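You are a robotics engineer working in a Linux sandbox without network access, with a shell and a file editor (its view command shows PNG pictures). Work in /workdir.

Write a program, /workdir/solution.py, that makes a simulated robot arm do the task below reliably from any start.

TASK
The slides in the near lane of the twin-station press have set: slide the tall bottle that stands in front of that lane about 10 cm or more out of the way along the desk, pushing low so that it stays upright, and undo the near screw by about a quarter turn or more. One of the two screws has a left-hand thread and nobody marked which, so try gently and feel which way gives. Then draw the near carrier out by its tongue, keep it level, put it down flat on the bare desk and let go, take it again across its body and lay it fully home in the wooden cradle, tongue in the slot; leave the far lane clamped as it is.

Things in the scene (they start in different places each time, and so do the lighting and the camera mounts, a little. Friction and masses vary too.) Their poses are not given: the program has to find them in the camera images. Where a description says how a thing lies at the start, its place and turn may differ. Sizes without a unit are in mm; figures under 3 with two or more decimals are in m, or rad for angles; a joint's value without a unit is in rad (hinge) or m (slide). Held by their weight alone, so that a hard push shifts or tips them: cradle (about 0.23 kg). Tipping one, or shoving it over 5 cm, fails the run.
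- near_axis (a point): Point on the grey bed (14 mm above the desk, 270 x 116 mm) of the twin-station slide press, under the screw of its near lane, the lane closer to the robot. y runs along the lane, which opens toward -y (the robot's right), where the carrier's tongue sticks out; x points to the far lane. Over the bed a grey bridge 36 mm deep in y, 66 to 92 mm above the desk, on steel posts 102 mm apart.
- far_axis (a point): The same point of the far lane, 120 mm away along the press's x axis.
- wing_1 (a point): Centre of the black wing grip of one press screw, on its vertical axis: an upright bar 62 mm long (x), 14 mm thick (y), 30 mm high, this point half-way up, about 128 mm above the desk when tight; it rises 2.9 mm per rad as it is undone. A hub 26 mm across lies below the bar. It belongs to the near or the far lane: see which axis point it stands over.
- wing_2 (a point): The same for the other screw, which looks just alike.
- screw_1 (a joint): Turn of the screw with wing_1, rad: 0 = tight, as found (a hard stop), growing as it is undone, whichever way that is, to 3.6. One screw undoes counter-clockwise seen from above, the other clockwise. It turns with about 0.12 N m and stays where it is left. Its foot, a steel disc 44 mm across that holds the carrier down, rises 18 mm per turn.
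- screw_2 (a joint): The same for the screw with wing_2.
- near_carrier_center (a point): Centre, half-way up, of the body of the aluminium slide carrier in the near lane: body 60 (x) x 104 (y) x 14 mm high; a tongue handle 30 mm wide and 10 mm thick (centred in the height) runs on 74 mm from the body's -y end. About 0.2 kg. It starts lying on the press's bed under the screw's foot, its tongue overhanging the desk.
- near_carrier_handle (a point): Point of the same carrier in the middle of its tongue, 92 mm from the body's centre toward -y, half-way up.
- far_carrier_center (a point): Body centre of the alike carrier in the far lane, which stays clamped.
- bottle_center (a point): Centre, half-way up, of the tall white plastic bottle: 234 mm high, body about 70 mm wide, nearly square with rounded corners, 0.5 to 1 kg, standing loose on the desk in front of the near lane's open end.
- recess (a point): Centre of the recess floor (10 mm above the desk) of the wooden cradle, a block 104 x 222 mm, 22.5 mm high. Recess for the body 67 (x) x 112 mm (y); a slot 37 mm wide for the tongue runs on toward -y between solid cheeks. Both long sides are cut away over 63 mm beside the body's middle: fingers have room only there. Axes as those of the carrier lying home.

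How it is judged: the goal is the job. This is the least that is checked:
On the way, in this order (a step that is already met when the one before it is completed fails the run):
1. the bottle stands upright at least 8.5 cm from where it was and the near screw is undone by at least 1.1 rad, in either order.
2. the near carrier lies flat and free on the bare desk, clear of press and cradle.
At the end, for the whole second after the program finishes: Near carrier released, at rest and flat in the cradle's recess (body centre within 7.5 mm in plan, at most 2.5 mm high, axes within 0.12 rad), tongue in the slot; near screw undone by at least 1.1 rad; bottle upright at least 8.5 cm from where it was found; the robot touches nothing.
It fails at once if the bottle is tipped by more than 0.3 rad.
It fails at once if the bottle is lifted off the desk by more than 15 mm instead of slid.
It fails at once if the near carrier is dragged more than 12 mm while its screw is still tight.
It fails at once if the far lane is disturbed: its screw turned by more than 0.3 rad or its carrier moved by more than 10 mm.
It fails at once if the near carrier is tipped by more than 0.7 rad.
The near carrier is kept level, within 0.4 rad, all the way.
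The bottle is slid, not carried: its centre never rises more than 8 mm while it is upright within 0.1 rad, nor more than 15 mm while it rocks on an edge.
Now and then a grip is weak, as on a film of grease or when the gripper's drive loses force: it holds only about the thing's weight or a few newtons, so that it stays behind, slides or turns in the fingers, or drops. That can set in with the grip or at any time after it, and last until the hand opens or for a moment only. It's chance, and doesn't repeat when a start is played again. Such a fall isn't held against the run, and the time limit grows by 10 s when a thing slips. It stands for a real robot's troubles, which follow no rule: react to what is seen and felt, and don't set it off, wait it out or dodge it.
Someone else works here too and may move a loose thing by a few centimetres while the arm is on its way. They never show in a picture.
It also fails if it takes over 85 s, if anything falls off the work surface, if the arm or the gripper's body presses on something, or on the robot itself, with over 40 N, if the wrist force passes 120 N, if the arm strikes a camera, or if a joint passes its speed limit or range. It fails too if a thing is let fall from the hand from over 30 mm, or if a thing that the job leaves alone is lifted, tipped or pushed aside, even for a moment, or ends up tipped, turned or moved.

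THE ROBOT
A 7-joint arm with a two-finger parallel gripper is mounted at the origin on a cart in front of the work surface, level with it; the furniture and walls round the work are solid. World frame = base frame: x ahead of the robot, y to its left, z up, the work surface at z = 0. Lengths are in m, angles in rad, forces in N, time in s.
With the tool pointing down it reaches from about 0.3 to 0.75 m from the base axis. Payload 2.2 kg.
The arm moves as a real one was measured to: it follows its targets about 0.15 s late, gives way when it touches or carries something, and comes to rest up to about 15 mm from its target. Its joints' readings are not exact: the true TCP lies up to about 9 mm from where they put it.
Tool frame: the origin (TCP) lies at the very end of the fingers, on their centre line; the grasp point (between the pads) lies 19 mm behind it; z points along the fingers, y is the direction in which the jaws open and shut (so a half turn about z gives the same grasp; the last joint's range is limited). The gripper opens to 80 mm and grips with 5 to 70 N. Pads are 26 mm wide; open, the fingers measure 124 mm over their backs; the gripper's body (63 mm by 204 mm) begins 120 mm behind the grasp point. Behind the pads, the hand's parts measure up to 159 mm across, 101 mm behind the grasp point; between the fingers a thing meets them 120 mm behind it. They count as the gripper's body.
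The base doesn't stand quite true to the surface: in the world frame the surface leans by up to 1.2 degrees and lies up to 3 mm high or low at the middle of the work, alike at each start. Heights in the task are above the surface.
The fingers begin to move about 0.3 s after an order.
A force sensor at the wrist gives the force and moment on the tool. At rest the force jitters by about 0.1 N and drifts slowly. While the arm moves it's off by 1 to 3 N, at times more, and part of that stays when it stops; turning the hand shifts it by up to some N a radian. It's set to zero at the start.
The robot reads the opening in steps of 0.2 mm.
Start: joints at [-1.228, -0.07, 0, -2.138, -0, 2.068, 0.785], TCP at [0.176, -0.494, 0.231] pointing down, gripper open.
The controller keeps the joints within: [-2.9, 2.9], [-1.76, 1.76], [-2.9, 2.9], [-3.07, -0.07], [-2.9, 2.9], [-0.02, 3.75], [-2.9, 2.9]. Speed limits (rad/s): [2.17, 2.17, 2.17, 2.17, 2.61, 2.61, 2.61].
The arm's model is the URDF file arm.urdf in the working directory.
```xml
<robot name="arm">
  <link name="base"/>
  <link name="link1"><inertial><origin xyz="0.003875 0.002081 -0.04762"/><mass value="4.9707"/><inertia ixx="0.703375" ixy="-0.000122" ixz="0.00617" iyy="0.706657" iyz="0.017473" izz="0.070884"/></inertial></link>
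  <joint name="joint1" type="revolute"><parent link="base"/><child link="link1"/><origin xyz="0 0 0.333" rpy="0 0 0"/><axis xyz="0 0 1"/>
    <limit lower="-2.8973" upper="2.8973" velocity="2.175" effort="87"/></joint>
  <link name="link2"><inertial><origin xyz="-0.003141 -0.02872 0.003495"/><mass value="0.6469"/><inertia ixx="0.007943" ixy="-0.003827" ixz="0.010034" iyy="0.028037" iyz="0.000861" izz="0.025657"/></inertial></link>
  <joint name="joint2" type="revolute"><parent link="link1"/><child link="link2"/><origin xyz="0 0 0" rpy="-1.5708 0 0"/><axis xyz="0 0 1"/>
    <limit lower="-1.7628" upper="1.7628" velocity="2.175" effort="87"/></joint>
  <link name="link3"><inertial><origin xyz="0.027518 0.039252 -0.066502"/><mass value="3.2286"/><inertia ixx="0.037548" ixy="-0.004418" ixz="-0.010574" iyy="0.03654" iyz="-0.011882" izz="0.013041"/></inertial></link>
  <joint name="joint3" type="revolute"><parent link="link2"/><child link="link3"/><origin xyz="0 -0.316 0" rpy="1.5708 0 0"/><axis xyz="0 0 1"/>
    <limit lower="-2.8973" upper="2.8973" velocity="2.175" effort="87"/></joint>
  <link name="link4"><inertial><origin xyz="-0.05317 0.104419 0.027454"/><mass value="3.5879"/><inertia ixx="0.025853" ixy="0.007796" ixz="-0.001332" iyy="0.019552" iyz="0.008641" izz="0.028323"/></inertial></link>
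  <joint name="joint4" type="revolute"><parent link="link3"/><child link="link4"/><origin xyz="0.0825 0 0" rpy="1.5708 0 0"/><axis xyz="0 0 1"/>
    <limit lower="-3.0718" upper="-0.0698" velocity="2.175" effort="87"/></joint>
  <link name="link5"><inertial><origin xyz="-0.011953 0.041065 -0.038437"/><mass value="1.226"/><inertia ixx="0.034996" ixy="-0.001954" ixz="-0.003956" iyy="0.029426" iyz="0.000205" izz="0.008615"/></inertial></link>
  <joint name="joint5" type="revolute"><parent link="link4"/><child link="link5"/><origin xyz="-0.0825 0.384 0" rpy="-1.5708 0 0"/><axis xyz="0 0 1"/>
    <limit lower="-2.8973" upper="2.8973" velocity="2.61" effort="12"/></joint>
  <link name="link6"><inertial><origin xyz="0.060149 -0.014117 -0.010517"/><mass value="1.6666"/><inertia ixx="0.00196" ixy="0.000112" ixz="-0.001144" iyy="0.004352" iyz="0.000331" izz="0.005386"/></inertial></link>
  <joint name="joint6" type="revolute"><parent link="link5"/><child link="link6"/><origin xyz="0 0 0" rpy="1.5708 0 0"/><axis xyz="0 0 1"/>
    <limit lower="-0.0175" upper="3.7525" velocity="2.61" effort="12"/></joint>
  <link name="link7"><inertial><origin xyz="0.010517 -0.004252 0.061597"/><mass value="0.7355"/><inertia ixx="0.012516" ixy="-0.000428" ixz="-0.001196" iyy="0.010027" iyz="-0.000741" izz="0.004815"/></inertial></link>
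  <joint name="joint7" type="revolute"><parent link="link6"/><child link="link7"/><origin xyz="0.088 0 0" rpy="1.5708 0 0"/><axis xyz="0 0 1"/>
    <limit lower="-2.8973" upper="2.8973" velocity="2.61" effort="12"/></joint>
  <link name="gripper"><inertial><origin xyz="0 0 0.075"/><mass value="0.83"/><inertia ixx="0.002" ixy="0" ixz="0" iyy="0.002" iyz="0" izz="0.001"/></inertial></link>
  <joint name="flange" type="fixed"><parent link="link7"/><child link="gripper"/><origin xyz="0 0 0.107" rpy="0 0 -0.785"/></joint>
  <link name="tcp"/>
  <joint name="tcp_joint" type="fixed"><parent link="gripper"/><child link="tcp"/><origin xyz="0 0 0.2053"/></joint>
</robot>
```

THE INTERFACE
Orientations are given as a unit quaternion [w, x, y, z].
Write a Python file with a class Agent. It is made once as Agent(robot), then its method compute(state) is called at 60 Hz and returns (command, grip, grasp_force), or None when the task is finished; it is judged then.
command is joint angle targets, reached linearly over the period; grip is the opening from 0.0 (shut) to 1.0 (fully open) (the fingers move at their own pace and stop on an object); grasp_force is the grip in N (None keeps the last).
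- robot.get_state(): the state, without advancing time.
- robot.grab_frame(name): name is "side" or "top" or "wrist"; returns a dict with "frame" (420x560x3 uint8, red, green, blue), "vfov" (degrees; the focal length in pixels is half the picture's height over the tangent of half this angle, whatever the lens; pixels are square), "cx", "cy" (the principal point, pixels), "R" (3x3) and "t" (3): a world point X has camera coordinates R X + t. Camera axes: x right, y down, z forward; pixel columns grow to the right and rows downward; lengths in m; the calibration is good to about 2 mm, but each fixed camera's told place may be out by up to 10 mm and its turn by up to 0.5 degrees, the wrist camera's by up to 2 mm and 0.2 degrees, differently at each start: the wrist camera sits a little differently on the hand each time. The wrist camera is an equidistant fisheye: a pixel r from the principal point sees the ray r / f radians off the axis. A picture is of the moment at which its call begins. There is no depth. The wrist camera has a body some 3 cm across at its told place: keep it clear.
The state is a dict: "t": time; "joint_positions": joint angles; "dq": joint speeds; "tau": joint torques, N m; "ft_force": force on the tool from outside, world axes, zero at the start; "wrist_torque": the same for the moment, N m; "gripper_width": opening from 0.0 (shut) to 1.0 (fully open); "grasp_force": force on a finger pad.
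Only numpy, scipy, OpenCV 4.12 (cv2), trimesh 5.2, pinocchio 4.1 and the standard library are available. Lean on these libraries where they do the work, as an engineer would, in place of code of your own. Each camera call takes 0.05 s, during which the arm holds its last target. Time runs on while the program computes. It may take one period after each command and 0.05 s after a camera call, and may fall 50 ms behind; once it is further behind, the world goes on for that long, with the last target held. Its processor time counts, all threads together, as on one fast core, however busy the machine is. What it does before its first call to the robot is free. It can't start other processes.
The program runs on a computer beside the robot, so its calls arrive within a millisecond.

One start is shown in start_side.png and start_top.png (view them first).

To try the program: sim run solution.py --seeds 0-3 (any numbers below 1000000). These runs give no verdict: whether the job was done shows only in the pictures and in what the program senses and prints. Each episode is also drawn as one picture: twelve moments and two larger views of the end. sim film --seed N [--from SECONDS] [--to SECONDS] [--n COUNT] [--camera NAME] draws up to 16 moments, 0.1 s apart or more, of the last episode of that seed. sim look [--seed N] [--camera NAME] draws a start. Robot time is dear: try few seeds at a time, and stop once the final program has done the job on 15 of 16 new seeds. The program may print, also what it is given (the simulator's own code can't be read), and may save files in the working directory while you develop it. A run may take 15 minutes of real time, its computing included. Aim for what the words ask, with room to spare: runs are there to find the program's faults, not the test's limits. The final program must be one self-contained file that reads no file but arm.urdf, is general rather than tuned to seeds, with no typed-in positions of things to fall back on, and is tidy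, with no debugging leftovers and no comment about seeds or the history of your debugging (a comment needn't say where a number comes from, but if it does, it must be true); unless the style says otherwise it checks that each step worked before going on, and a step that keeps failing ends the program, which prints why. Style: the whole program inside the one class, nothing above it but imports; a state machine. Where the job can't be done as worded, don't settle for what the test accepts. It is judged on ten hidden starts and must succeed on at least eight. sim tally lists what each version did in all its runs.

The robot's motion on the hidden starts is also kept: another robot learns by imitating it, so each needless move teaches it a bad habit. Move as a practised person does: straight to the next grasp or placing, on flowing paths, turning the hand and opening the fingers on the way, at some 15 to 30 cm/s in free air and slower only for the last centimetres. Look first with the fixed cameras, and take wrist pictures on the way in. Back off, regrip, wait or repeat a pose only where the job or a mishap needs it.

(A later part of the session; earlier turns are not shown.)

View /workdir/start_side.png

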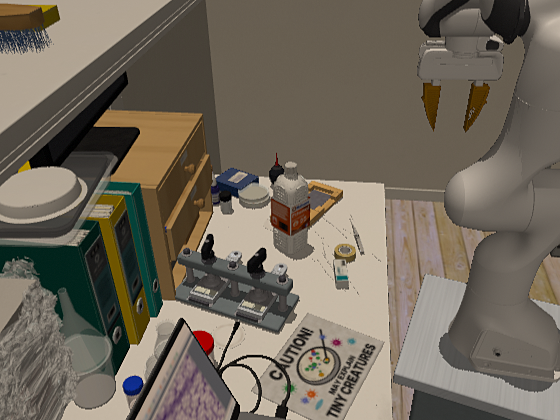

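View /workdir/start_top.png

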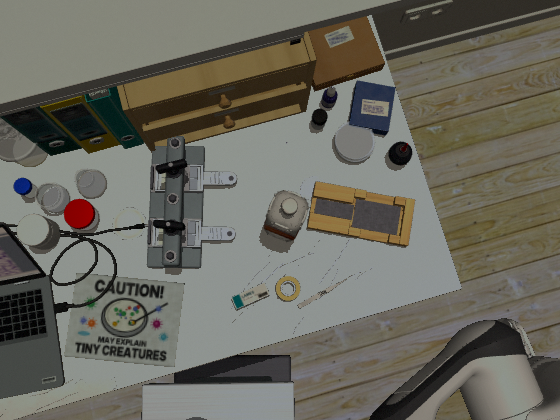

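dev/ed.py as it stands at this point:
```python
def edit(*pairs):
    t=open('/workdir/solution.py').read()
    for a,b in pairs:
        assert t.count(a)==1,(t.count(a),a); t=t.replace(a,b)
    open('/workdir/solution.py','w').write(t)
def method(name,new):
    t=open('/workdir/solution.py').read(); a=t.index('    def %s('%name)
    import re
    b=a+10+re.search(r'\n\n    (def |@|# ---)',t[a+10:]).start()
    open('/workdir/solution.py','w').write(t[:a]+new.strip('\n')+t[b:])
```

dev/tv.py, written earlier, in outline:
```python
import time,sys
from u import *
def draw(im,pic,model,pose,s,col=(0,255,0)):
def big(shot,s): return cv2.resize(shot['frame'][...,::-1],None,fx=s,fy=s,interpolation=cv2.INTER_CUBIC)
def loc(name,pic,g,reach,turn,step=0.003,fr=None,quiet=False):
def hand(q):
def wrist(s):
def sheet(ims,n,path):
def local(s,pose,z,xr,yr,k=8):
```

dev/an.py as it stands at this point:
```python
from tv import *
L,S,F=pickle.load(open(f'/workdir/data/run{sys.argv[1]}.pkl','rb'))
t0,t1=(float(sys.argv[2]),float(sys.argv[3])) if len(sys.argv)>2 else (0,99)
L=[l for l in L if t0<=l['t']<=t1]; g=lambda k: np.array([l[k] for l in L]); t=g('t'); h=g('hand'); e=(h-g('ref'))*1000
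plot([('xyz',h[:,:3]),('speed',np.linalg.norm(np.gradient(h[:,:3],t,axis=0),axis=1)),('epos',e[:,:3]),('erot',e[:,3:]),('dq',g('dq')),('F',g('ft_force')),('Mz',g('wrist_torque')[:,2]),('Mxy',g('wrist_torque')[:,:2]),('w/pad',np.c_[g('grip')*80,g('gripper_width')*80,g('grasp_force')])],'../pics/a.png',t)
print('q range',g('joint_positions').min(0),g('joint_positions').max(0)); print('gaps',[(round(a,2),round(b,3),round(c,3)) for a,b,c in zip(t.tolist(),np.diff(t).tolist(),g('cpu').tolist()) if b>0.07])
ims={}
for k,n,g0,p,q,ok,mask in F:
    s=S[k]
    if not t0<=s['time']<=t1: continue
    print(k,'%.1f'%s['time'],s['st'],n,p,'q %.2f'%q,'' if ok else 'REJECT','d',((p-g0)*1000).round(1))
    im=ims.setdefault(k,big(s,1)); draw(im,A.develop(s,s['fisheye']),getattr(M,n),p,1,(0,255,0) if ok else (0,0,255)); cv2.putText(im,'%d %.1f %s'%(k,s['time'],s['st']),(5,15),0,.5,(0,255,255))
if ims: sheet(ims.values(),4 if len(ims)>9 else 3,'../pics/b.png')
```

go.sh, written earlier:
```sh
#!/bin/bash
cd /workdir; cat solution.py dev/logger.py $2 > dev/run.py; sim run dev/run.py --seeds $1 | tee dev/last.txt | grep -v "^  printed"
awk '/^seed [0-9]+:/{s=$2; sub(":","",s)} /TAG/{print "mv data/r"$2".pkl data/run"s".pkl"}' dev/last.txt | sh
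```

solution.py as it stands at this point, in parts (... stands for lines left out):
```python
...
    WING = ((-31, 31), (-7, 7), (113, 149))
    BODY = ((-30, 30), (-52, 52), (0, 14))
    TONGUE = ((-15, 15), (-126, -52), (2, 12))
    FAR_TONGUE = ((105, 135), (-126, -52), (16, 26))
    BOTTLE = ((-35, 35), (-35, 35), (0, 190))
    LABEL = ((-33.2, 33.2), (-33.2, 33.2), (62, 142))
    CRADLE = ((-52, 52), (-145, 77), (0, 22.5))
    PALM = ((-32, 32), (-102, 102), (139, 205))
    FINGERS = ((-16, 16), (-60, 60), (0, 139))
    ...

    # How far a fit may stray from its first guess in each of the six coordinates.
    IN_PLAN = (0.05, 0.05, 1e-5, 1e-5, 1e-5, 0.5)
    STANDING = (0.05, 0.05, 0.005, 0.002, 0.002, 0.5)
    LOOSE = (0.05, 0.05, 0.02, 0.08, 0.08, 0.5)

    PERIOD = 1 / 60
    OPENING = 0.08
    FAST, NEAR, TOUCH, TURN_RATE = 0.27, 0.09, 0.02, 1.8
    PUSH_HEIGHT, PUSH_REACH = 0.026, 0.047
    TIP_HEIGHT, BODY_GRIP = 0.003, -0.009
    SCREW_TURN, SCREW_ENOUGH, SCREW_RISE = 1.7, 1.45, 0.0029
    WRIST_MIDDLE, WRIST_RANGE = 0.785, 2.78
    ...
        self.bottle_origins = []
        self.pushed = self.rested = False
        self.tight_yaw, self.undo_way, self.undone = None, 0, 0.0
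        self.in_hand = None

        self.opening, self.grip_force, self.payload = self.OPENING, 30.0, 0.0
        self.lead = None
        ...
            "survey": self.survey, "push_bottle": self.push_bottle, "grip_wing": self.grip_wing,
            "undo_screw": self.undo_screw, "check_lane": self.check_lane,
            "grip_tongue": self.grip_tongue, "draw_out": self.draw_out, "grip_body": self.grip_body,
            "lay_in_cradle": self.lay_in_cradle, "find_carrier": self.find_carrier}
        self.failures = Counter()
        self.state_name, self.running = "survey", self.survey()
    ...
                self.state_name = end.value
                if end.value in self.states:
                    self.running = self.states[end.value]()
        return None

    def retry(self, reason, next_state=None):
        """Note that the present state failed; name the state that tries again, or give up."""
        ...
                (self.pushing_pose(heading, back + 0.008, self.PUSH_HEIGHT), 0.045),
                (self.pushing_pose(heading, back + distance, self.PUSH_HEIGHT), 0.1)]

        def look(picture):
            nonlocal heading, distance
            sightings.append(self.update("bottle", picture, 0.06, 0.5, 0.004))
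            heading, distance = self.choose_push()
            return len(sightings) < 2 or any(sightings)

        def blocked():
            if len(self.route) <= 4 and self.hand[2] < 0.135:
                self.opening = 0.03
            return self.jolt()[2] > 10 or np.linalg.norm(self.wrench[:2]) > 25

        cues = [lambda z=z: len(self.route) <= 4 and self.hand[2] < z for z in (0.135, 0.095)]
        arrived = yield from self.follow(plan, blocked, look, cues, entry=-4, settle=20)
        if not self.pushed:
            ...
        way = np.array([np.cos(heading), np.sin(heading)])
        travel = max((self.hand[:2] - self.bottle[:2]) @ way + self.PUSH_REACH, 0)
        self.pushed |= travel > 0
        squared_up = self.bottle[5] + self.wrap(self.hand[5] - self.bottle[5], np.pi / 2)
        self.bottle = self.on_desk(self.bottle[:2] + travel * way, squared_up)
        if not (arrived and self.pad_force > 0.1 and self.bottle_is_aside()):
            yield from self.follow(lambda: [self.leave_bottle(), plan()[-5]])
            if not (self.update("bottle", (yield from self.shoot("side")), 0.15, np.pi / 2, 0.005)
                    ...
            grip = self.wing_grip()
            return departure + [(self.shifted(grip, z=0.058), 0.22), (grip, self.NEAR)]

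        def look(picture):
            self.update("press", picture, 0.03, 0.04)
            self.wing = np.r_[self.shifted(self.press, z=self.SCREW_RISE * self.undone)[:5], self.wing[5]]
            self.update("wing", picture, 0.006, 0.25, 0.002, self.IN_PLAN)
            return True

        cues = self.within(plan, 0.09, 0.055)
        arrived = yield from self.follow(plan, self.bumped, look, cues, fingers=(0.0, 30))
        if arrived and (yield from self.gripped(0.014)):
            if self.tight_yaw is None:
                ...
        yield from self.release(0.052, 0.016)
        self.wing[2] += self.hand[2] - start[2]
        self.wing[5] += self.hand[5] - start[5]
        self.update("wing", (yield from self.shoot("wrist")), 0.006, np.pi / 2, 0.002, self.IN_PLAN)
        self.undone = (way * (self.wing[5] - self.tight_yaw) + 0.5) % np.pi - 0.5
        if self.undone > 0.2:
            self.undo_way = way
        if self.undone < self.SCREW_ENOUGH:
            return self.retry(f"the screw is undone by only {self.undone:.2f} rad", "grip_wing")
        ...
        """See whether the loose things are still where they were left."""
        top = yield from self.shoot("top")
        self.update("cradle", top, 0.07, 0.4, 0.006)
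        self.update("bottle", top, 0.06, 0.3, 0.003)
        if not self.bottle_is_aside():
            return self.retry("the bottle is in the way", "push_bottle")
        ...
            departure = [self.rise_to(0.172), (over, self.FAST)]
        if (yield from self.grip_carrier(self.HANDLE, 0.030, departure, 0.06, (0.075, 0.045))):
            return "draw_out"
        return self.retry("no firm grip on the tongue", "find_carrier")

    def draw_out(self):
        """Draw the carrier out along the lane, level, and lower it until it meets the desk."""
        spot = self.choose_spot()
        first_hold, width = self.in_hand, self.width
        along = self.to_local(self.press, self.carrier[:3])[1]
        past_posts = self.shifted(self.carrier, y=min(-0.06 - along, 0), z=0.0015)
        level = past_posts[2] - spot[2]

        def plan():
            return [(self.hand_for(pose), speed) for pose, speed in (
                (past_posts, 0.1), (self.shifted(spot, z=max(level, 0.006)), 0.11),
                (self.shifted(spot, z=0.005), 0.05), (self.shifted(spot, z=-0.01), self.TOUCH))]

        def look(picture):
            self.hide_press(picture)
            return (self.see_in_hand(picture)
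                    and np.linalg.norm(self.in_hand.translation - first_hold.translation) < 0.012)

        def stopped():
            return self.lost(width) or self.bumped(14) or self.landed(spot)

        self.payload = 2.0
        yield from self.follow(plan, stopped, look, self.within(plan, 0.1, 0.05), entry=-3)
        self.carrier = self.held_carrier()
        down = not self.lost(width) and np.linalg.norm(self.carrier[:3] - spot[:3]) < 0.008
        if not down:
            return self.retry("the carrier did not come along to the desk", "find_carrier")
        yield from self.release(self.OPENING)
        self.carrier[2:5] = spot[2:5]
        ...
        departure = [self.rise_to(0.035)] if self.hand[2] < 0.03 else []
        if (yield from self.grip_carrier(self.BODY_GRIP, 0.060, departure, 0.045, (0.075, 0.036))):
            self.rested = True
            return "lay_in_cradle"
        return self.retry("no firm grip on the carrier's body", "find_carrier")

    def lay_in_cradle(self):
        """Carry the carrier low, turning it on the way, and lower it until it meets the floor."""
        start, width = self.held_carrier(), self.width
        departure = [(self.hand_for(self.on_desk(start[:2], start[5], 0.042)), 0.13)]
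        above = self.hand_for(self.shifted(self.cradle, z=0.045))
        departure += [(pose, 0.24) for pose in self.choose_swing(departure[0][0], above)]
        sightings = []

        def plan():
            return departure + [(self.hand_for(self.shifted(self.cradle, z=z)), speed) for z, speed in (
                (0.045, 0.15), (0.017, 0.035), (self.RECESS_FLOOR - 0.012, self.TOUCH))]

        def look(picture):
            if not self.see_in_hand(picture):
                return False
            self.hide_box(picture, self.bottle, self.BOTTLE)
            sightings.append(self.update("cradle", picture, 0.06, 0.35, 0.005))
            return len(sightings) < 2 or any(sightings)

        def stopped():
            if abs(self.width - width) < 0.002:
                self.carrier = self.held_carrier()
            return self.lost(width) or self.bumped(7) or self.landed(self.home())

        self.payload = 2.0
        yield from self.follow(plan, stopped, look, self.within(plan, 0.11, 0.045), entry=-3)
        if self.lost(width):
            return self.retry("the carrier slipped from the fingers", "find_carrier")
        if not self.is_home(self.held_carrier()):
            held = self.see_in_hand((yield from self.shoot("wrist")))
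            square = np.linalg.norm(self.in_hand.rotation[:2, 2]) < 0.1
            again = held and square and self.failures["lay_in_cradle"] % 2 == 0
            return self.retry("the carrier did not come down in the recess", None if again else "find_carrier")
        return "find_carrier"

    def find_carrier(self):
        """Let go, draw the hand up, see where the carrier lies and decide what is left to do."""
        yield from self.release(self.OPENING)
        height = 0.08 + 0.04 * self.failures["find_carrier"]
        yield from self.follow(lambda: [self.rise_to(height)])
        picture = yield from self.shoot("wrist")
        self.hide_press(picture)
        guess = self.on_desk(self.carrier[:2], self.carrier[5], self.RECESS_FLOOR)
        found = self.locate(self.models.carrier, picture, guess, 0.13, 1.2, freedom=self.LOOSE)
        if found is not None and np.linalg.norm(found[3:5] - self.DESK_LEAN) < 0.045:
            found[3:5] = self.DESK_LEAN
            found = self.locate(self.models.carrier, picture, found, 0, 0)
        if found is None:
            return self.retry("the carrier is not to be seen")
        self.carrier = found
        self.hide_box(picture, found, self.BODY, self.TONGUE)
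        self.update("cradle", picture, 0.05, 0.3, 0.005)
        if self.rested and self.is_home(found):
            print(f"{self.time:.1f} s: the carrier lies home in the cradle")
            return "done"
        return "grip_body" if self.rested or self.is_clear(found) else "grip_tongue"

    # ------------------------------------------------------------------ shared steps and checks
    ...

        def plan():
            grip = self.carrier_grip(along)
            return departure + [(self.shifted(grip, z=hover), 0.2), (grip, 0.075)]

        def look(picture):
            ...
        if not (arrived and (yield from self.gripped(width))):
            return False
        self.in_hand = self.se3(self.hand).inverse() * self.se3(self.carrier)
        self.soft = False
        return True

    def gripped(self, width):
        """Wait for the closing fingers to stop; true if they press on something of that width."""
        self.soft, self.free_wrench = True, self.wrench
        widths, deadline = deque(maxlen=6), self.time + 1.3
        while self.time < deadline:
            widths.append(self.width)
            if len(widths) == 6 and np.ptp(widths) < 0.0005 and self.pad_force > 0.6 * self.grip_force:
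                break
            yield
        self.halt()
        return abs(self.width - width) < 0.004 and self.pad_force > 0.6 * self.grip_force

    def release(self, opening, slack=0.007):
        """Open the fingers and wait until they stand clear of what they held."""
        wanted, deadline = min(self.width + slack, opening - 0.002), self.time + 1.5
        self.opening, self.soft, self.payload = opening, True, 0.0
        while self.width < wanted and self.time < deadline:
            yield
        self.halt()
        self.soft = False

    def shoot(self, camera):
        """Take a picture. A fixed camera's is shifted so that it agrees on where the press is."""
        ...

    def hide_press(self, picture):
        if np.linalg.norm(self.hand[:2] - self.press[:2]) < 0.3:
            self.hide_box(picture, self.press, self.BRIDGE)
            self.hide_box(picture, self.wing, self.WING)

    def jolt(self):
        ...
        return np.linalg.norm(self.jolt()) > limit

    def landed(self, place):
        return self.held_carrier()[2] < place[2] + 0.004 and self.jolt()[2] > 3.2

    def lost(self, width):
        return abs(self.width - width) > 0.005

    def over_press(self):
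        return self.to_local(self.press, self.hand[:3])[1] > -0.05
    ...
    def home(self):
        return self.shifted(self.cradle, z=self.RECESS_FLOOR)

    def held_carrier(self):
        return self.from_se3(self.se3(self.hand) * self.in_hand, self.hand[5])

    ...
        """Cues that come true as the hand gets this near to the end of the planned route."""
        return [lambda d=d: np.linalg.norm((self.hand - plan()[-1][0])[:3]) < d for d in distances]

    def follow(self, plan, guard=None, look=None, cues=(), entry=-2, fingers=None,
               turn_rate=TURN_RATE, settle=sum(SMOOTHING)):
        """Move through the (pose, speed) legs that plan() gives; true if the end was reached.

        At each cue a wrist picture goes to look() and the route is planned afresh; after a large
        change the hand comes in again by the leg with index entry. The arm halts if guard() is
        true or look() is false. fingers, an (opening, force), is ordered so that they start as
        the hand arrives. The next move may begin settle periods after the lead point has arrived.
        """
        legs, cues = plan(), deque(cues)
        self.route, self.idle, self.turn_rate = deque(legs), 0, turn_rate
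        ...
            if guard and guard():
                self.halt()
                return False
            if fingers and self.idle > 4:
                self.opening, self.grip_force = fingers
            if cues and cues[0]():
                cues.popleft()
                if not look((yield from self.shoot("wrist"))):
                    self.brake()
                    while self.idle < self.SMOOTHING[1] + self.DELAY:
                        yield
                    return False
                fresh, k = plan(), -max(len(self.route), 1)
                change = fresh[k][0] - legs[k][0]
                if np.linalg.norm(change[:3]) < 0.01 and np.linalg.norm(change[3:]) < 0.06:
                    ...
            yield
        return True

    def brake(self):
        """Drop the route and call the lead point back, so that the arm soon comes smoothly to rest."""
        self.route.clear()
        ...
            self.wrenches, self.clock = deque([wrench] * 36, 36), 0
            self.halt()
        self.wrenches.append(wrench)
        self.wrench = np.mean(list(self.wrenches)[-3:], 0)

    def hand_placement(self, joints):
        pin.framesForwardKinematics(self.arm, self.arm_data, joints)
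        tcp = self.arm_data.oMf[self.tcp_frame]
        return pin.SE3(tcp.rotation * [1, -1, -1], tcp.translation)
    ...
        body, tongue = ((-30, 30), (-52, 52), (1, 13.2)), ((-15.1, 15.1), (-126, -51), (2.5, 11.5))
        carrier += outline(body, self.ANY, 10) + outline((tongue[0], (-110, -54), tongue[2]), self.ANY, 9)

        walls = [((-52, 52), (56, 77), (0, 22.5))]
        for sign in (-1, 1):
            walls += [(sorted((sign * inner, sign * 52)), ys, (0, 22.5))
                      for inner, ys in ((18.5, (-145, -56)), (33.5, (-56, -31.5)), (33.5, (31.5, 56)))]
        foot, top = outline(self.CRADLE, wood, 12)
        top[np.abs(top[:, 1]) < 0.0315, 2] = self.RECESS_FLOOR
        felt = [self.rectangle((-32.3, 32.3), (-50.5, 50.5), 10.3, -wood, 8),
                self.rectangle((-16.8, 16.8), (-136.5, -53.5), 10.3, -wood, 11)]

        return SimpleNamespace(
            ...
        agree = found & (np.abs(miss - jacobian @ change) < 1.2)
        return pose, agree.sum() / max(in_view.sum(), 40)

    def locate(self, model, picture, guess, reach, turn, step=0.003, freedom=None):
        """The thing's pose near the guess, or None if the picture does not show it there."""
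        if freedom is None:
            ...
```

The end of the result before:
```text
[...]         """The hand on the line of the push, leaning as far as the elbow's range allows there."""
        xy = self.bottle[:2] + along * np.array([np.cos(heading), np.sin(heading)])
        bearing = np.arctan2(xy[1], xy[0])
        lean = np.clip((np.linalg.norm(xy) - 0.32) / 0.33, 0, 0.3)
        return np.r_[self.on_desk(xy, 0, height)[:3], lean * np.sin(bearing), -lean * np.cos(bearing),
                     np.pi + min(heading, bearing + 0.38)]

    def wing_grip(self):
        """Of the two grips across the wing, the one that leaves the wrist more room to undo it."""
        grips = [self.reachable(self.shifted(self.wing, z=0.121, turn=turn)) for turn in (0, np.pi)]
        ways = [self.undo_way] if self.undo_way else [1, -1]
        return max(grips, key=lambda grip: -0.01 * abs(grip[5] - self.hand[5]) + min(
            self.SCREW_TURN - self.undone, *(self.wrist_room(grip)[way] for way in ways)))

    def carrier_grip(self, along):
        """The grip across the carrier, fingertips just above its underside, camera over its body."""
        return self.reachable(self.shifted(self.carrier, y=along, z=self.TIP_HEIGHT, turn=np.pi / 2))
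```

```bash
cd /workdir/dev; python - <<'E'
from ed import *
edit(("(-32.3, 32.3), (-50.5, 50.5)","(-32, 32), (-50.3, 50.3)"),("(-136.5, -53.5)","(-136.5, -53)"),
("((-52, 52), (-145, 77), (0, 22.5))","((-51.5, 51.5), (-143.3, 76.3), (0, 22))"),
("""        walls = [((-52, 52), (56, 77), (0, 22.5))]
        for sign in (-1, 1):
            walls += [(sorted((sign * inner, sign * 52)), ys, (0, 22.5))
                      for inner, ys in ((18.5, (-148, -56)), (33.5, (-56, -31.5)), (33.5, (31.5, 56)))]
""".replace("-148","-145"),"""        sides, (mouth, end), heights = self.CRADLE
        walls = [(sides, (56, end), heights)] + [
            (sorted((np.sign(side) * inner, side)), ys, heights) for side in sides
            for inner, ys in ((18.5, (mouth, -56)), (33.5, (-56, -31.5)), (33.5, (31.5, 56)))]
"""),
("    FAR_TONGUE = ((105, 135), (-126, -52), (16, 26))\n","    FAR_BODY = ((85, 155), (-56, 56), (14, 28))\n    FAR_TONGUE = ((98, 142), (-126, -52), (16, 26))\n"),
("""            self.hide_box(picture, self.press, self.BRIDGE)
""","""            self.hide_box(picture, self.press, self.BRIDGE, self.FAR_BODY, self.FAR_TONGUE)
"""),
("    STANDING =","    HELD = (0.05, 0.05, 0.0003, 0.002, 0.002, 0.5)\n    STANDING ="),
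("0.27, 0.09, 0.02, 1.8","0.27, 0.1, 0.02, 1.8"),
("TIP_HEIGHT, BODY_GRIP = 0.003, -0.009","TIP_HEIGHT, BODY_GRIP, CARRY_HEIGHT = 0.0035, -0.011, 0.039"),
("        self.in_hand = None\n","        self.in_hand = self.held_width = self.fallback = self.free_wrench = None\n"),
('''"lay_in_cradle": self.lay_in_cradle, "find_carrier": self.find_carrier}''','''"lay_in_cradle": self.lay_in_cradle, "check_home": self.check_home,
            "set_down": self.set_down, "find_carrier": self.find_carrier}'''),
("""        def look(picture):
            nonlocal heading, distance
            sightings.append(self.update("bottle", picture, 0.06, 0.5, 0.004))
""","""        def look():
            nonlocal heading, distance
            if not sightings:
                self.update("cradle", (yield from self.shoot("top")), 0.06, 0.35, 0.006)
            sightings.append(self.update("bottle", (yield from self.shoot("wrist")), 0.06, 0.5, 0.004))
"""),
("for z in (0.135, 0.095)]","for z in (0.145, 0.09)]"),("self.hand[2] < 0.135:","self.hand[2] < 0.125:"),
("""        squared_up = self.bottle[5] + self.wrap(self.hand[5] - self.bottle[5], np.pi / 2)
        self.bottle = self.on_desk(self.bottle[:2] + travel * way, squared_up)
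""","""        self.bottle = self.on_desk(self.bottle[:2] + travel * way, self.bottle[5])
"""),
("""        def look(picture):
            self.update("press", picture, 0.03, 0.04)
""","""        def look():
            picture = yield from self.shoot("wrist")
            sightings.append(self.update("press", picture, 0.035, 0.04))
"""),
("""0.002, self.IN_PLAN)
            return True

        cues =""","""0.002, self.IN_PLAN)
            return len(sightings) < 2 or any(sightings)

        sightings = []
        cues ="""),
("""self.update("bottle", top, 0.06, 0.3, 0.003)""","""self.update("bottle", top, 0.06, np.pi / 2)"""),
("""        def look(picture):
            self.hide_press(picture)
            sightings.append(self.update("carrier", picture, 0.05, 0.4, freedom=self.IN_PLAN))
""","""        def look():
            picture = yield from self.shoot("wrist")
            self.hide_press(picture)
            sightings.append(self.update("carrier", picture, 0.045, 0.35, freedom=self.IN_PLAN))
"""),
("(grip, 0.075)]","(grip, 0.085)]"),
("""        self.soft = False
        return True
""","""        self.held_width, self.soft, self.payload = self.width, False, 2.0
        return True
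"""),
("self.opening, self.soft, self.payload = opening, True, 0.0","self.opening, self.soft, self.payload, self.held_width = opening, True, 0.0, None"),
("""    def lost(self, width):
        return abs(self.width - width) > 0.005
""","""    def lost(self):
        return self.held_width is not None and abs(self.width - self.held_width) > 0.006

    def weak(self):
        return self.pad_force < 0.5 * self.grip_force
"""),
("    def held_carrier(self):","""    def pitched(self, pose, angle):
        return self.from_se3(self.se3(pose) * pin.exp6(np.array([0, 0, 0, angle, 0, 0.0])), pose[5])

    def held_carrier(self):"""),
("""                if not look((yield from self.shoot("wrist"))):
                    self.brake()
                    while self.idle < self.SMOOTHING[1] + self.DELAY:
                        yield
                    return False
""","""                if not (yield from look()):
                    return (yield from self.pull_up())
"""),
("""            if fingers and self.idle > 4:""","""            if self.lost() or (cancel and cancel()):
                return (yield from self.pull_up())
            if fingers and self.idle > 4:"""),
("entry=-2, fingers=None,\n","entry=-2, fingers=None, cancel=None,\n"),
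("""        At each cue a wrist picture goes to look() and the route is planned afresh; after a large
        change the hand comes in again by the leg with index entry. The arm halts if guard() is
        true or look() is false. fingers, an (opening, force), is ordered so that they start as
        the hand arrives. The next move may begin settle periods after the lead point has arrived.
""","""        At each cue look() takes a picture and the route is planned afresh; after a large change
        the hand comes in again by the leg with index entry. The arm halts at once if guard() is
        true, and pulls up smoothly if cancel() is true, look() is false or the carrier is lost.
        fingers, an (opening, force), is ordered so that they start as the hand arrives. The next
        move may begin settle periods after the lead point has arrived.
"""),
("    def brake(self):","""    def pull_up(self):
        self.brake()
        while self.idle < self.SMOOTHING[1] + self.DELAY:
            yield
        return False

    def brake(self):"""),
("""        self.wrench = np.mean(list(self.wrenches)[-3:], 0)
""","""        self.wrench = np.mean(list(self.wrenches)[-3:], 0)
        if self.held_width is not None and not self.lost():
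            self.carrier = self.from_se3(self.se3(self.hand) * self.in_hand, self.carrier[5])
"""),
)
method('held_carrier','    def XX(self):\n        pass'); edit(("    def XX(self):\n        pass\n\n",""),("self.held_carrier()[2] < place[2] + 0.004","self.carrier[2] < place[2] + 0.004"))
method('draw_out','''
    def draw_out(self):
        """Draw the carrier out along the lane, level, and lower it until it meets the desk."""
        spot, first_hold = self.choose_spot(), self.in_hand
        along = self.to_local(self.press, self.carrier[:3])[1]
        past_posts = self.shifted(self.carrier, y=min(-0.06 - along, 0), z=0.0015)
        level = max(self.to_local(spot, past_posts[:3])[2], 0.006)

        def plan():
            return [(self.hand_for(pose), speed) for pose, speed in (
                (past_posts, 0.11), (self.shifted(spot, z=level), 0.12),
                (self.shifted(spot, z=0.006), 0.05), (self.shifted(spot, z=-0.012), self.TOUCH))]

        def look():
            picture = yield from self.shoot("wrist")
            self.hide_press(picture)
            return (self.see_in_hand(picture)
                    and abs(self.in_hand.translation[0] - first_hold.translation[0]) < 0.018)

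        yield from self.follow(plan, lambda: self.bumped(14) or self.landed(spot), look,
                               self.within(plan, 0.085, 0.04), entry=-3)
        if self.lost() or np.linalg.norm(self.carrier[:3] - spot[:3]) > 0.01:
            return self.retry("the carrier did not come along to the desk", "find_carrier")
        yield from self.release(self.OPENING)
        self.carrier = self.on_desk(self.carrier[:2], self.carrier[5])
        return "grip_body"
''')
method('lay_in_cradle','''
    def lay_in_cradle(self):
        """Carry the carrier low, turning it on the way, and lower it until it meets the floor."""
        start, sightings = self.carrier, []
        lifted = self.hand_for(self.on_desk(start[:2], start[5], self.CARRY_HEIGHT))
        swing = self.choose_swing(lifted, self.hand_for(self.shifted(self.cradle, z=self.CARRY_HEIGHT)))

        def plan():
            descent = ((self.CARRY_HEIGHT, 0.15), (0.017, 0.035), (self.RECESS_FLOOR - 0.012, self.TOUCH))
            return ([(lifted, 0.13)] + [(pose, 0.24) for pose in swing]
                    + [(self.hand_for(self.shifted(self.cradle, z=z)), speed) for z, speed in descent])

        def look():
            picture = yield from self.shoot("wrist")
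            held = self.see_in_hand(picture)
            self.hide_box(picture, self.bottle, self.BOTTLE)
            sightings.append(self.update("cradle", picture, 0.06, 0.35, 0.005) and held)
            return len(sightings) < 2 or any(sightings)

        def near_start():
            return np.linalg.norm(self.carrier[:2] - start[:2]) < 0.06

        cues = self.within(plan, 0.11) + [lambda: len(self.route) < 3 and self.within(plan, 0.0415)[0]()]
        yield from self.follow(plan, lambda: self.bumped(7) or self.landed(self.home()), look, cues, entry=-3,
                               cancel=lambda: self.weak() and len(self.route) > len(swing) + 1)
        if self.lost():
            return self.retry("the carrier slipped from the fingers", "find_carrier")
        if self.is_home(self.carrier):
            return "check_home"
        self.fallback = start if near_start() else self.carrier
        if self.weak():
            return self.retry("the grip went weak", "set_down")
        again = self.failures["lay_in_cradle"] % 2 == 0
        return self.retry("the carrier did not come down in the recess", None if again else "set_down")

    def check_home(self):
        """Let go, draw the hand up and see that the carrier lies in the recess."""
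        yield from self.release(self.OPENING)
        yield from self.follow(lambda: [self.rise_to(0.075)])
        picture = yield from self.shoot("wrist")
        seen = self.locate(self.models.carrier, picture, self.home(), 0.02, 0.1, freedom=self.HELD)
        self.hide_box(picture, self.carrier, self.BODY, self.TONGUE)
        self.update("cradle", picture, 0.02, 0.1, 0.005, self.IN_PLAN)
        if seen is None or not self.is_home(seen):
            return self.retry("the carrier is not to be seen in the recess", "find_carrier")
        print(f"{self.time:.1f} s: the carrier lies home in the cradle")
        return "done"

    def set_down(self):
        """Lower a badly held carrier until it meets something, so that it can be taken afresh."""
        place = self.hand_for(self.fallback)
        above, below = (self.shifted(place, z=z) for z in (0.006, -self.CARRY_HEIGHT - 0.005))
        above[2] = min(above[2], self.lead[2])
        yield from self.follow(lambda: [(above, self.NEAR), (below, 0.03)], lambda: self.jolt()[2] > 5)
        return "find_carrier"
''')
method('find_carrier','''
    def find_carrier(self):
        """Let go, draw the hand up, see where the carrier has got to and choose how to take it."""
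        yield from self.release(self.OPENING)
        yield from self.follow(lambda: [self.rise_to(0.08 + 0.035 * self.failures["find_carrier"])])
        yield from self.release(self.OPENING, self.OPENING)
        picture = yield from self.shoot("wrist")
        self.hide_press(picture)
        self.hide_box(picture, self.bottle, self.BOTTLE)
        guess = self.on_desk(self.carrier[:2], self.carrier[5], self.RECESS_FLOOR)
        guess = self.search(self.models.carrier, picture, guess, 0.11, 0.8, 0.0035)
        found = self.fit_carrier(picture, guess, self.STANDING, 0.85)
        if found is None:
            return self.retry("the carrier is not to be seen")
        clear = self.is_clear(found)
        flat = self.on_desk(found[:2], found[5])
        self.carrier = flat if clear and np.linalg.norm(found[3:5] - flat[3:5]) < 0.06 else found
        self.carrier[2] = max(self.carrier[2], flat[2])
        return "grip_body" if self.rested or clear else "grip_tongue"
''')
method('gripped','''
    def gripped(self, width):
        """Wait for the closing fingers to stop; true if they hold something of that width firmly."""
        self.soft, self.free_wrench = True, self.wrench
        widths, deadline = deque(maxlen=6), self.time + 1.0
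        while self.time < deadline and not (len(widths) == 6 and np.ptp(widths) < 0.0005):
            if self.width < width + 0.004:
                widths.append(self.width)
            yield
        self.halt()
        return -0.008 < self.width - width < 0.004 and not self.weak()
''')
method('see_in_hand','''
    def fit_carrier(self, picture, guess, freedom, good_enough):
        """The carrier near the guess, leaning as the guess does unless a pitch fits clearly better."""
        model = self.models.carrier
        best, best_share = self.match(model, picture, guess, 0.025, 0.03, 0.003, freedom)
        if best_share < good_enough:
            to_beat = best_share + 0.1
            for pitch in (0, -0.1, 0.1, -0.22, 0.22):
                pose, share = self.match(model, picture, self.pitched(guess, pitch), 0.025, 0, 0.003, self.LOOSE)
                if share > to_beat:
                    best, best_share, to_beat = pose, share, share
        return best if best_share > 0.5 else None

    def see_in_hand(self, picture):
        """Correct how the carrier sits between the fingers, and blank it; true if it was seen."""
        expected = self.from_se3(picture.hand * self.in_hand, 0)
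        pose = self.fit_carrier(picture, expected, self.HELD, 0.65)
        if pose is not None:
            self.in_hand = picture.hand.inverse() * self.se3(pose)
        self.hide_box(picture, expected if pose is None else pose, self.BODY, self.TONGUE)
        return pose is not None
''')
t=open('/workdir/solution.py').read(); t=t[:t.index('    def locate(')]+'''    def match(self, model, picture, guess, reach, turn, step, freedom):
        return self.refine(model, picture, self.search(model, picture, guess, reach, turn, step), freedom)

    def locate(self, model, picture, guess, reach, turn, step=0.003, freedom=None):
        """The thing's pose near the guess, or None if the picture does not show it there."""
        freedom = freedom or (self.STANDING if picture.fisheye else self.IN_PLAN)
        pose, share = self.match(model, picture, guess, reach, turn, step, freedom)
        return pose if share > 0.42 else None
'''
open('/workdir/solution.py','w').write(t)
l=open('logger.py').read(); a=l.index('    def locate'); b=l.index('    def hook')
l=l[:a]+'''    def match(s, model, picture, guess, *a):
        r=super().match(model,picture,guess,*a)
        name=[n for n,m in vars(s.models).items() if m is model][0]
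        s.fits.append((picture.k,name,guess.copy(),r[0].copy(),r[1],r[1]>.42,np.packbits(np.isnan(picture.log[...,0])))); return r
'''+l[b:]
l=l.replace("            return None\n","            print('minq',{n:round(float(min(f[4] for f in s.fits if f[1]==n)),2) for n in {f[1] for f in s.fits}})\n            return None\n")
open('logger.py','w').write(l)
E
grep -n held_carrier ../solution.py; cat > t7.py <<'E'
from tv import *
L,S,F=pickle.load(open('/workdir/data/old1.pkl','rb')); A.press=[f[3] for f in F if f[1]=='press'][-1]; ims=[]
for f in F:
    if f[1]=='carrier' and f[0] in (16,21,28,29):
        p=masked(S,f); t=time.process_time(); g=A.search(M.carrier,p,f[2],.11,.8,.0035); r=A.fit_carrier(p,g,A.STANDING,.85); print(f[0],g,r,time.process_time()-t, r is not None and A.refine(M.carrier,p,r,A.IN_PLAN)[1])
E
OMP_NUM_THREADS=1 python t7.py; ./go.sh 1-5
```

```text
16 [ 0.4982 -0.3835  0.0159 -0.018  -0.008  -3.3048] [ 0.4985 -0.3821  0.0154 -0.0186 -0.0079 -3.3029] 0.21929991999999998 0.8455284552845529
21 [ 0.5015 -0.3823  0.0159 -0.018  -0.008  -3.2491] [ 0.5012 -0.3805  0.0149 -0.0185 -0.0079 -3.2761] 0.1253132 0.9349593495934959
28 [ 0.5027 -0.3697  0.0157 -0.018  -0.008  -3.2982] [ 0.503  -0.3776  0.0224  0.0612 -0.0347 -3.277 ] 0.2073374899999999 0.9302325581395349
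29 [ 0.5027 -0.3767  0.0158 -0.018  -0.008  -3.2982] [ 0.5007 -0.3813  0.0334 -0.0175 -0.0081 -3.2919] 0.1262469100000001 0.9105691056910569
seed 1: ran (24.48 s, 0.32 s of it while the program computed)
  peaks (forces smoothed over 0.04 s; joint_speed as a share of its limit): {'wrist_N': 3.93, 'joint_speed': 0.75}
    23.1 s: the carrier lies home in the cradle
    TAG 25581428 survey@0.0 push_bottle@0.1 grip_wing@5.3 undo_screw@8.2 check_lane@11.3 grip_tongue@11.4 draw_out@14.2 grip_body@16.6 lay_in_cradle@18.5 check_home@21.8 done@23.1
    undone 1.67 way -1 bottle [0.15, 0.132] [ 0.641 -0.137] lane [ 0.143 -0.286] home [-0.7 -0.4 11.1  1.6  1.4  0.1]
    minq {'press': 0.63, 'bottle': 0.74, 'carrier': 0.81, 'wing': 0.82, 'cradle': 0.92}
seed 2: ran (24.57 s, 0.31 s of it while the program computed)
  peaks (forces smoothed over 0.04 s; joint_speed as a share of its limit): {'wrist_N': 6.71, 'joint_speed': 0.81}; upsets: ['cradle was moved 19 mm at 4.2 s']
    23.2 s: the carrier lies home in the cradle
    TAG 78725117 survey@0.0 push_bottle@0.1 grip_wing@5.1 undo_screw@8.2 check_lane@11.3 grip_tongue@11.3 draw_out@14.4 grip_body@16.8 lay_in_cradle@18.8 check_home@21.9 done@23.2
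    undone 1.68 way -1 bottle [0.137, 0.139] [ 0.621 -0.122] lane [ 0.172 -0.21 ] home [-0.5 -0.4 10.4  0.6 -0.2 -2.9]
    minq {'press': 0.52, 'bottle': 0.62, 'cradle': 0.75, 'carrier': 0.8, 'wing': 0.85}
seed 3: ran (23.98 s, 0.3 s of it while the program computed)
  peaks (forces smoothed over 0.04 s; joint_speed as a share of its limit): {'wrist_N': 7.54, 'joint_speed': 0.8}; upsets: ['cradle was moved 25 mm at 1.4 s']
    22.6 s: the carrier lies home in the cradle
    TAG 33486016 survey@0.0 push_bottle@0.1 grip_wing@5.1 undo_screw@8.0 check_lane@11.1 grip_tongue@11.1 draw_out@13.9 grip_body@16.4 lay_in_cradle@18.3 check_home@21.4 done@22.6
    undone 1.67 way -1 bottle [0.123, 0.125] [ 0.625 -0.156] lane [ 0.158 -0.252] home [ 0.1 -0.6 10.3  1.4 -0.2 -4.1]
    minq {'cradle': 0.91, 'wing': 0.85, 'carrier': 0.74, 'press': 0.78, 'bottle': 0.5}
seed 4: ran (24.02 s, 0.31 s of it while the program computed)
  peaks (forces smoothed over 0.04 s; joint_speed as a share of its limit): {'wrist_N': 6.79, 'joint_speed': 0.84}
    22.7 s: the carrier lies home in the cradle
    TAG 84552535 survey@0.0 push_bottle@0.1 grip_wing@5.0 undo_screw@8.0 check_lane@11.0 grip_tongue@11.1 draw_out@13.9 grip_body@16.4 lay_in_cradle@18.3 check_home@21.4 done@22.7
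    undone 1.67 way -1 bottle [0.137, 0.121] [ 0.618 -0.133] lane [ 0.157 -0.238] home [-0.1 -0.9 10.9  0.8  1.8  5.4]
    minq {'press': 0.49, 'wing': 0.87, 'cradle': 0.94, 'carrier': 0.69, 'bottle': 0.53}
seed 5: ran (23.26 s, 0.28 s of it while the program computed)
  peaks (forces smoothed over 0.04 s; joint_speed as a share of its limit): {'wrist_N': 7.17, 'joint_speed': 0.83}
    21.9 s: the carrier lies home in the cradle
    TAG 03287954 survey@0.0 push_bottle@0.1 grip_wing@5.1 undo_screw@8.2 check_lane@10.7 grip_tongue@10.8 draw_out@13.2 grip_body@15.7 lay_in_cradle@17.6 check_home@20.6 done@21.9
    undone 1.70 way 1 bottle [0.135, 0.134] [ 0.623 -0.11 ] lane [ 0.154 -0.239] home [-0.1 -0.7 10.5  1.7  0.8  2.2]
    minq {'carrier': 0.84, 'press': 0.64, 'cradle': 0.93, 'wing': 0.83, 'bottle': 0.53}
seed 1 drawn, picture: /workdir/pics/film_24_1.png
seed 2 drawn, picture: /workdir/pics/film_24_2.png
seed 3 drawn, picture: /workdir/pics/film_24_3.png
seed 4 drawn, picture: /workdir/pics/film_24_4.png
seed 5 drawn, picture: /workdir/pics/film_24_5.png
5 run
```

View /workdir/pics/film_24_1.png

```bash
cd /workdir/dev; cat > clr.py <<'E'
from tv import *
for n in sys.argv[1:]:
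    L,S,F=pickle.load(open(f'/workdir/data/run{n}.pkl','rb'))
    A.press=[f[3] for f in F if f[1]=='press'][-1]; b0=[f[3] for f in F if f[1]=='bottle' and S[f[0]]['fisheye']][-1]; b1=[f[3] for f in F if f[1]=='bottle'][-1]
    A.cradle=[f[3] for f in F if f[1]=='cradle'][-1]; A.bottle=b0; A.map_obstacles(A.develop(S[0],False))
    pts=np.vstack([A.rectangle(*A.PALM[:2],z,A.DARK,10)[:,:3] for z in (139,170,205)]); out={}
    for l in L:
        b=b1
        if l['name']=='push_bottle':
            if l['grasp_force']>0.1 or out.get('c'): out['c']=1; continue
            b=b0
        w=A.to_world(l['hand'],pts); w=w[w[:,2]<.2]
        if len(w): out[l['name']]=min(out.get(l['name'],999),round(float(A.plan_gap(w[:,:2],b,A.BOTTLE).min()*1e3)))
    c=[f[3] for f in F if f[1]=='carrier' and S[f[0]]['st']=='grip_body'][0]
    q=np.array([l['joint_positions'] for l in L]); mz=np.array([l['wrist_torque'][2] for l in L if l['name']=='undo_screw'])
    print(n,{k:v for k,v in out.items() if 1<v<90 or v<1},'spot gaps',(np.ravel(A.carrier_gaps(c[:2],c[5]))*1e3).round(),'b-obst %.3f'%A.obstacle_gap(b1[:2]),'q4 %.2f q7 %.2f %.2f Mz %.2f'%(q[:,3].min(),q[:,6].min(),q[:,6].max(),np.abs(mz).max()), [(S[f[0]]['st'],f[1],round(float(f[4]),2)) for f in F if f[4]<.6])
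E
export OMP_NUM_THREADS=1; python clr.py 1 2 3 4 5; python an.py 4 >/dev/null
```

View /workdir/pics/a.png

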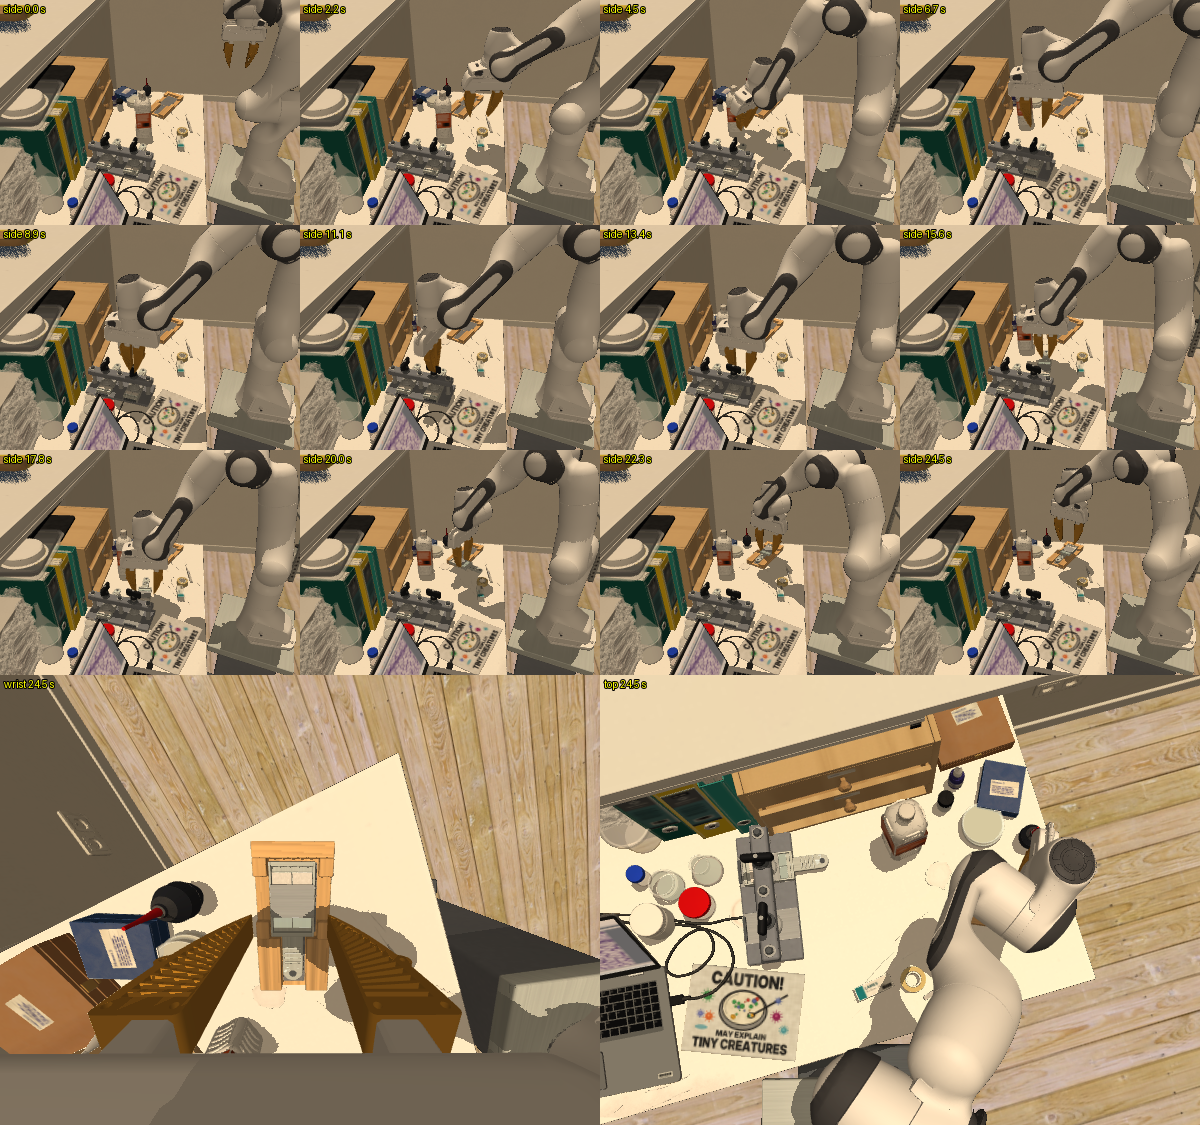

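```text
1 {'push_bottle': 8, 'grip_wing': 4, 'draw_out': 30, 'grip_body': 29, 'lay_in_cradle': 31} spot gaps [ 24. 108.  90.] b-obst 0.082 q4 -2.92 q7 -2.17 1.87 Mz 0.43 []
2 {'push_bottle': 20, 'grip_wing': 19, 'grip_tongue': 73, 'draw_out': 34, 'grip_body': 33, 'lay_in_cradle': 25} spot gaps [29. 33. 17.] b-obst 0.111 q4 -2.95 q7 -2.56 1.98 Mz 0.45 [('survey', 'press', 0.52)]
3 {'push_bottle': 14, 'grip_wing': 16, 'draw_out': 39, 'grip_body': 47, 'lay_in_cradle': 34} spot gaps [28. 18. 40.] b-obst 0.073 q4 -2.91 q7 -2.72 2.01 Mz 0.44 [('check_lane', 'bottle', 0.5)]
4 {'push_bottle': 22, 'grip_wing': 17, 'draw_out': 28, 'grip_body': 28, 'lay_in_cradle': 32} spot gaps [26. 76. 72.] b-obst 0.098 q4 -2.94 q7 -2.38 1.76 Mz 0.41 [('survey', 'press', 0.49), ('check_lane', 'bottle', 0.53)]
5 {'push_bottle': 16, 'grip_wing': 20, 'draw_out': 27, 'grip_body': 26, 'lay_in_cradle': 30} spot gaps [26. 92. 75.] b-obst 0.090 q4 -2.95 q7 -2.43 1.56 Mz 0.18 [('check_lane', 'bottle', 0.53)]
```

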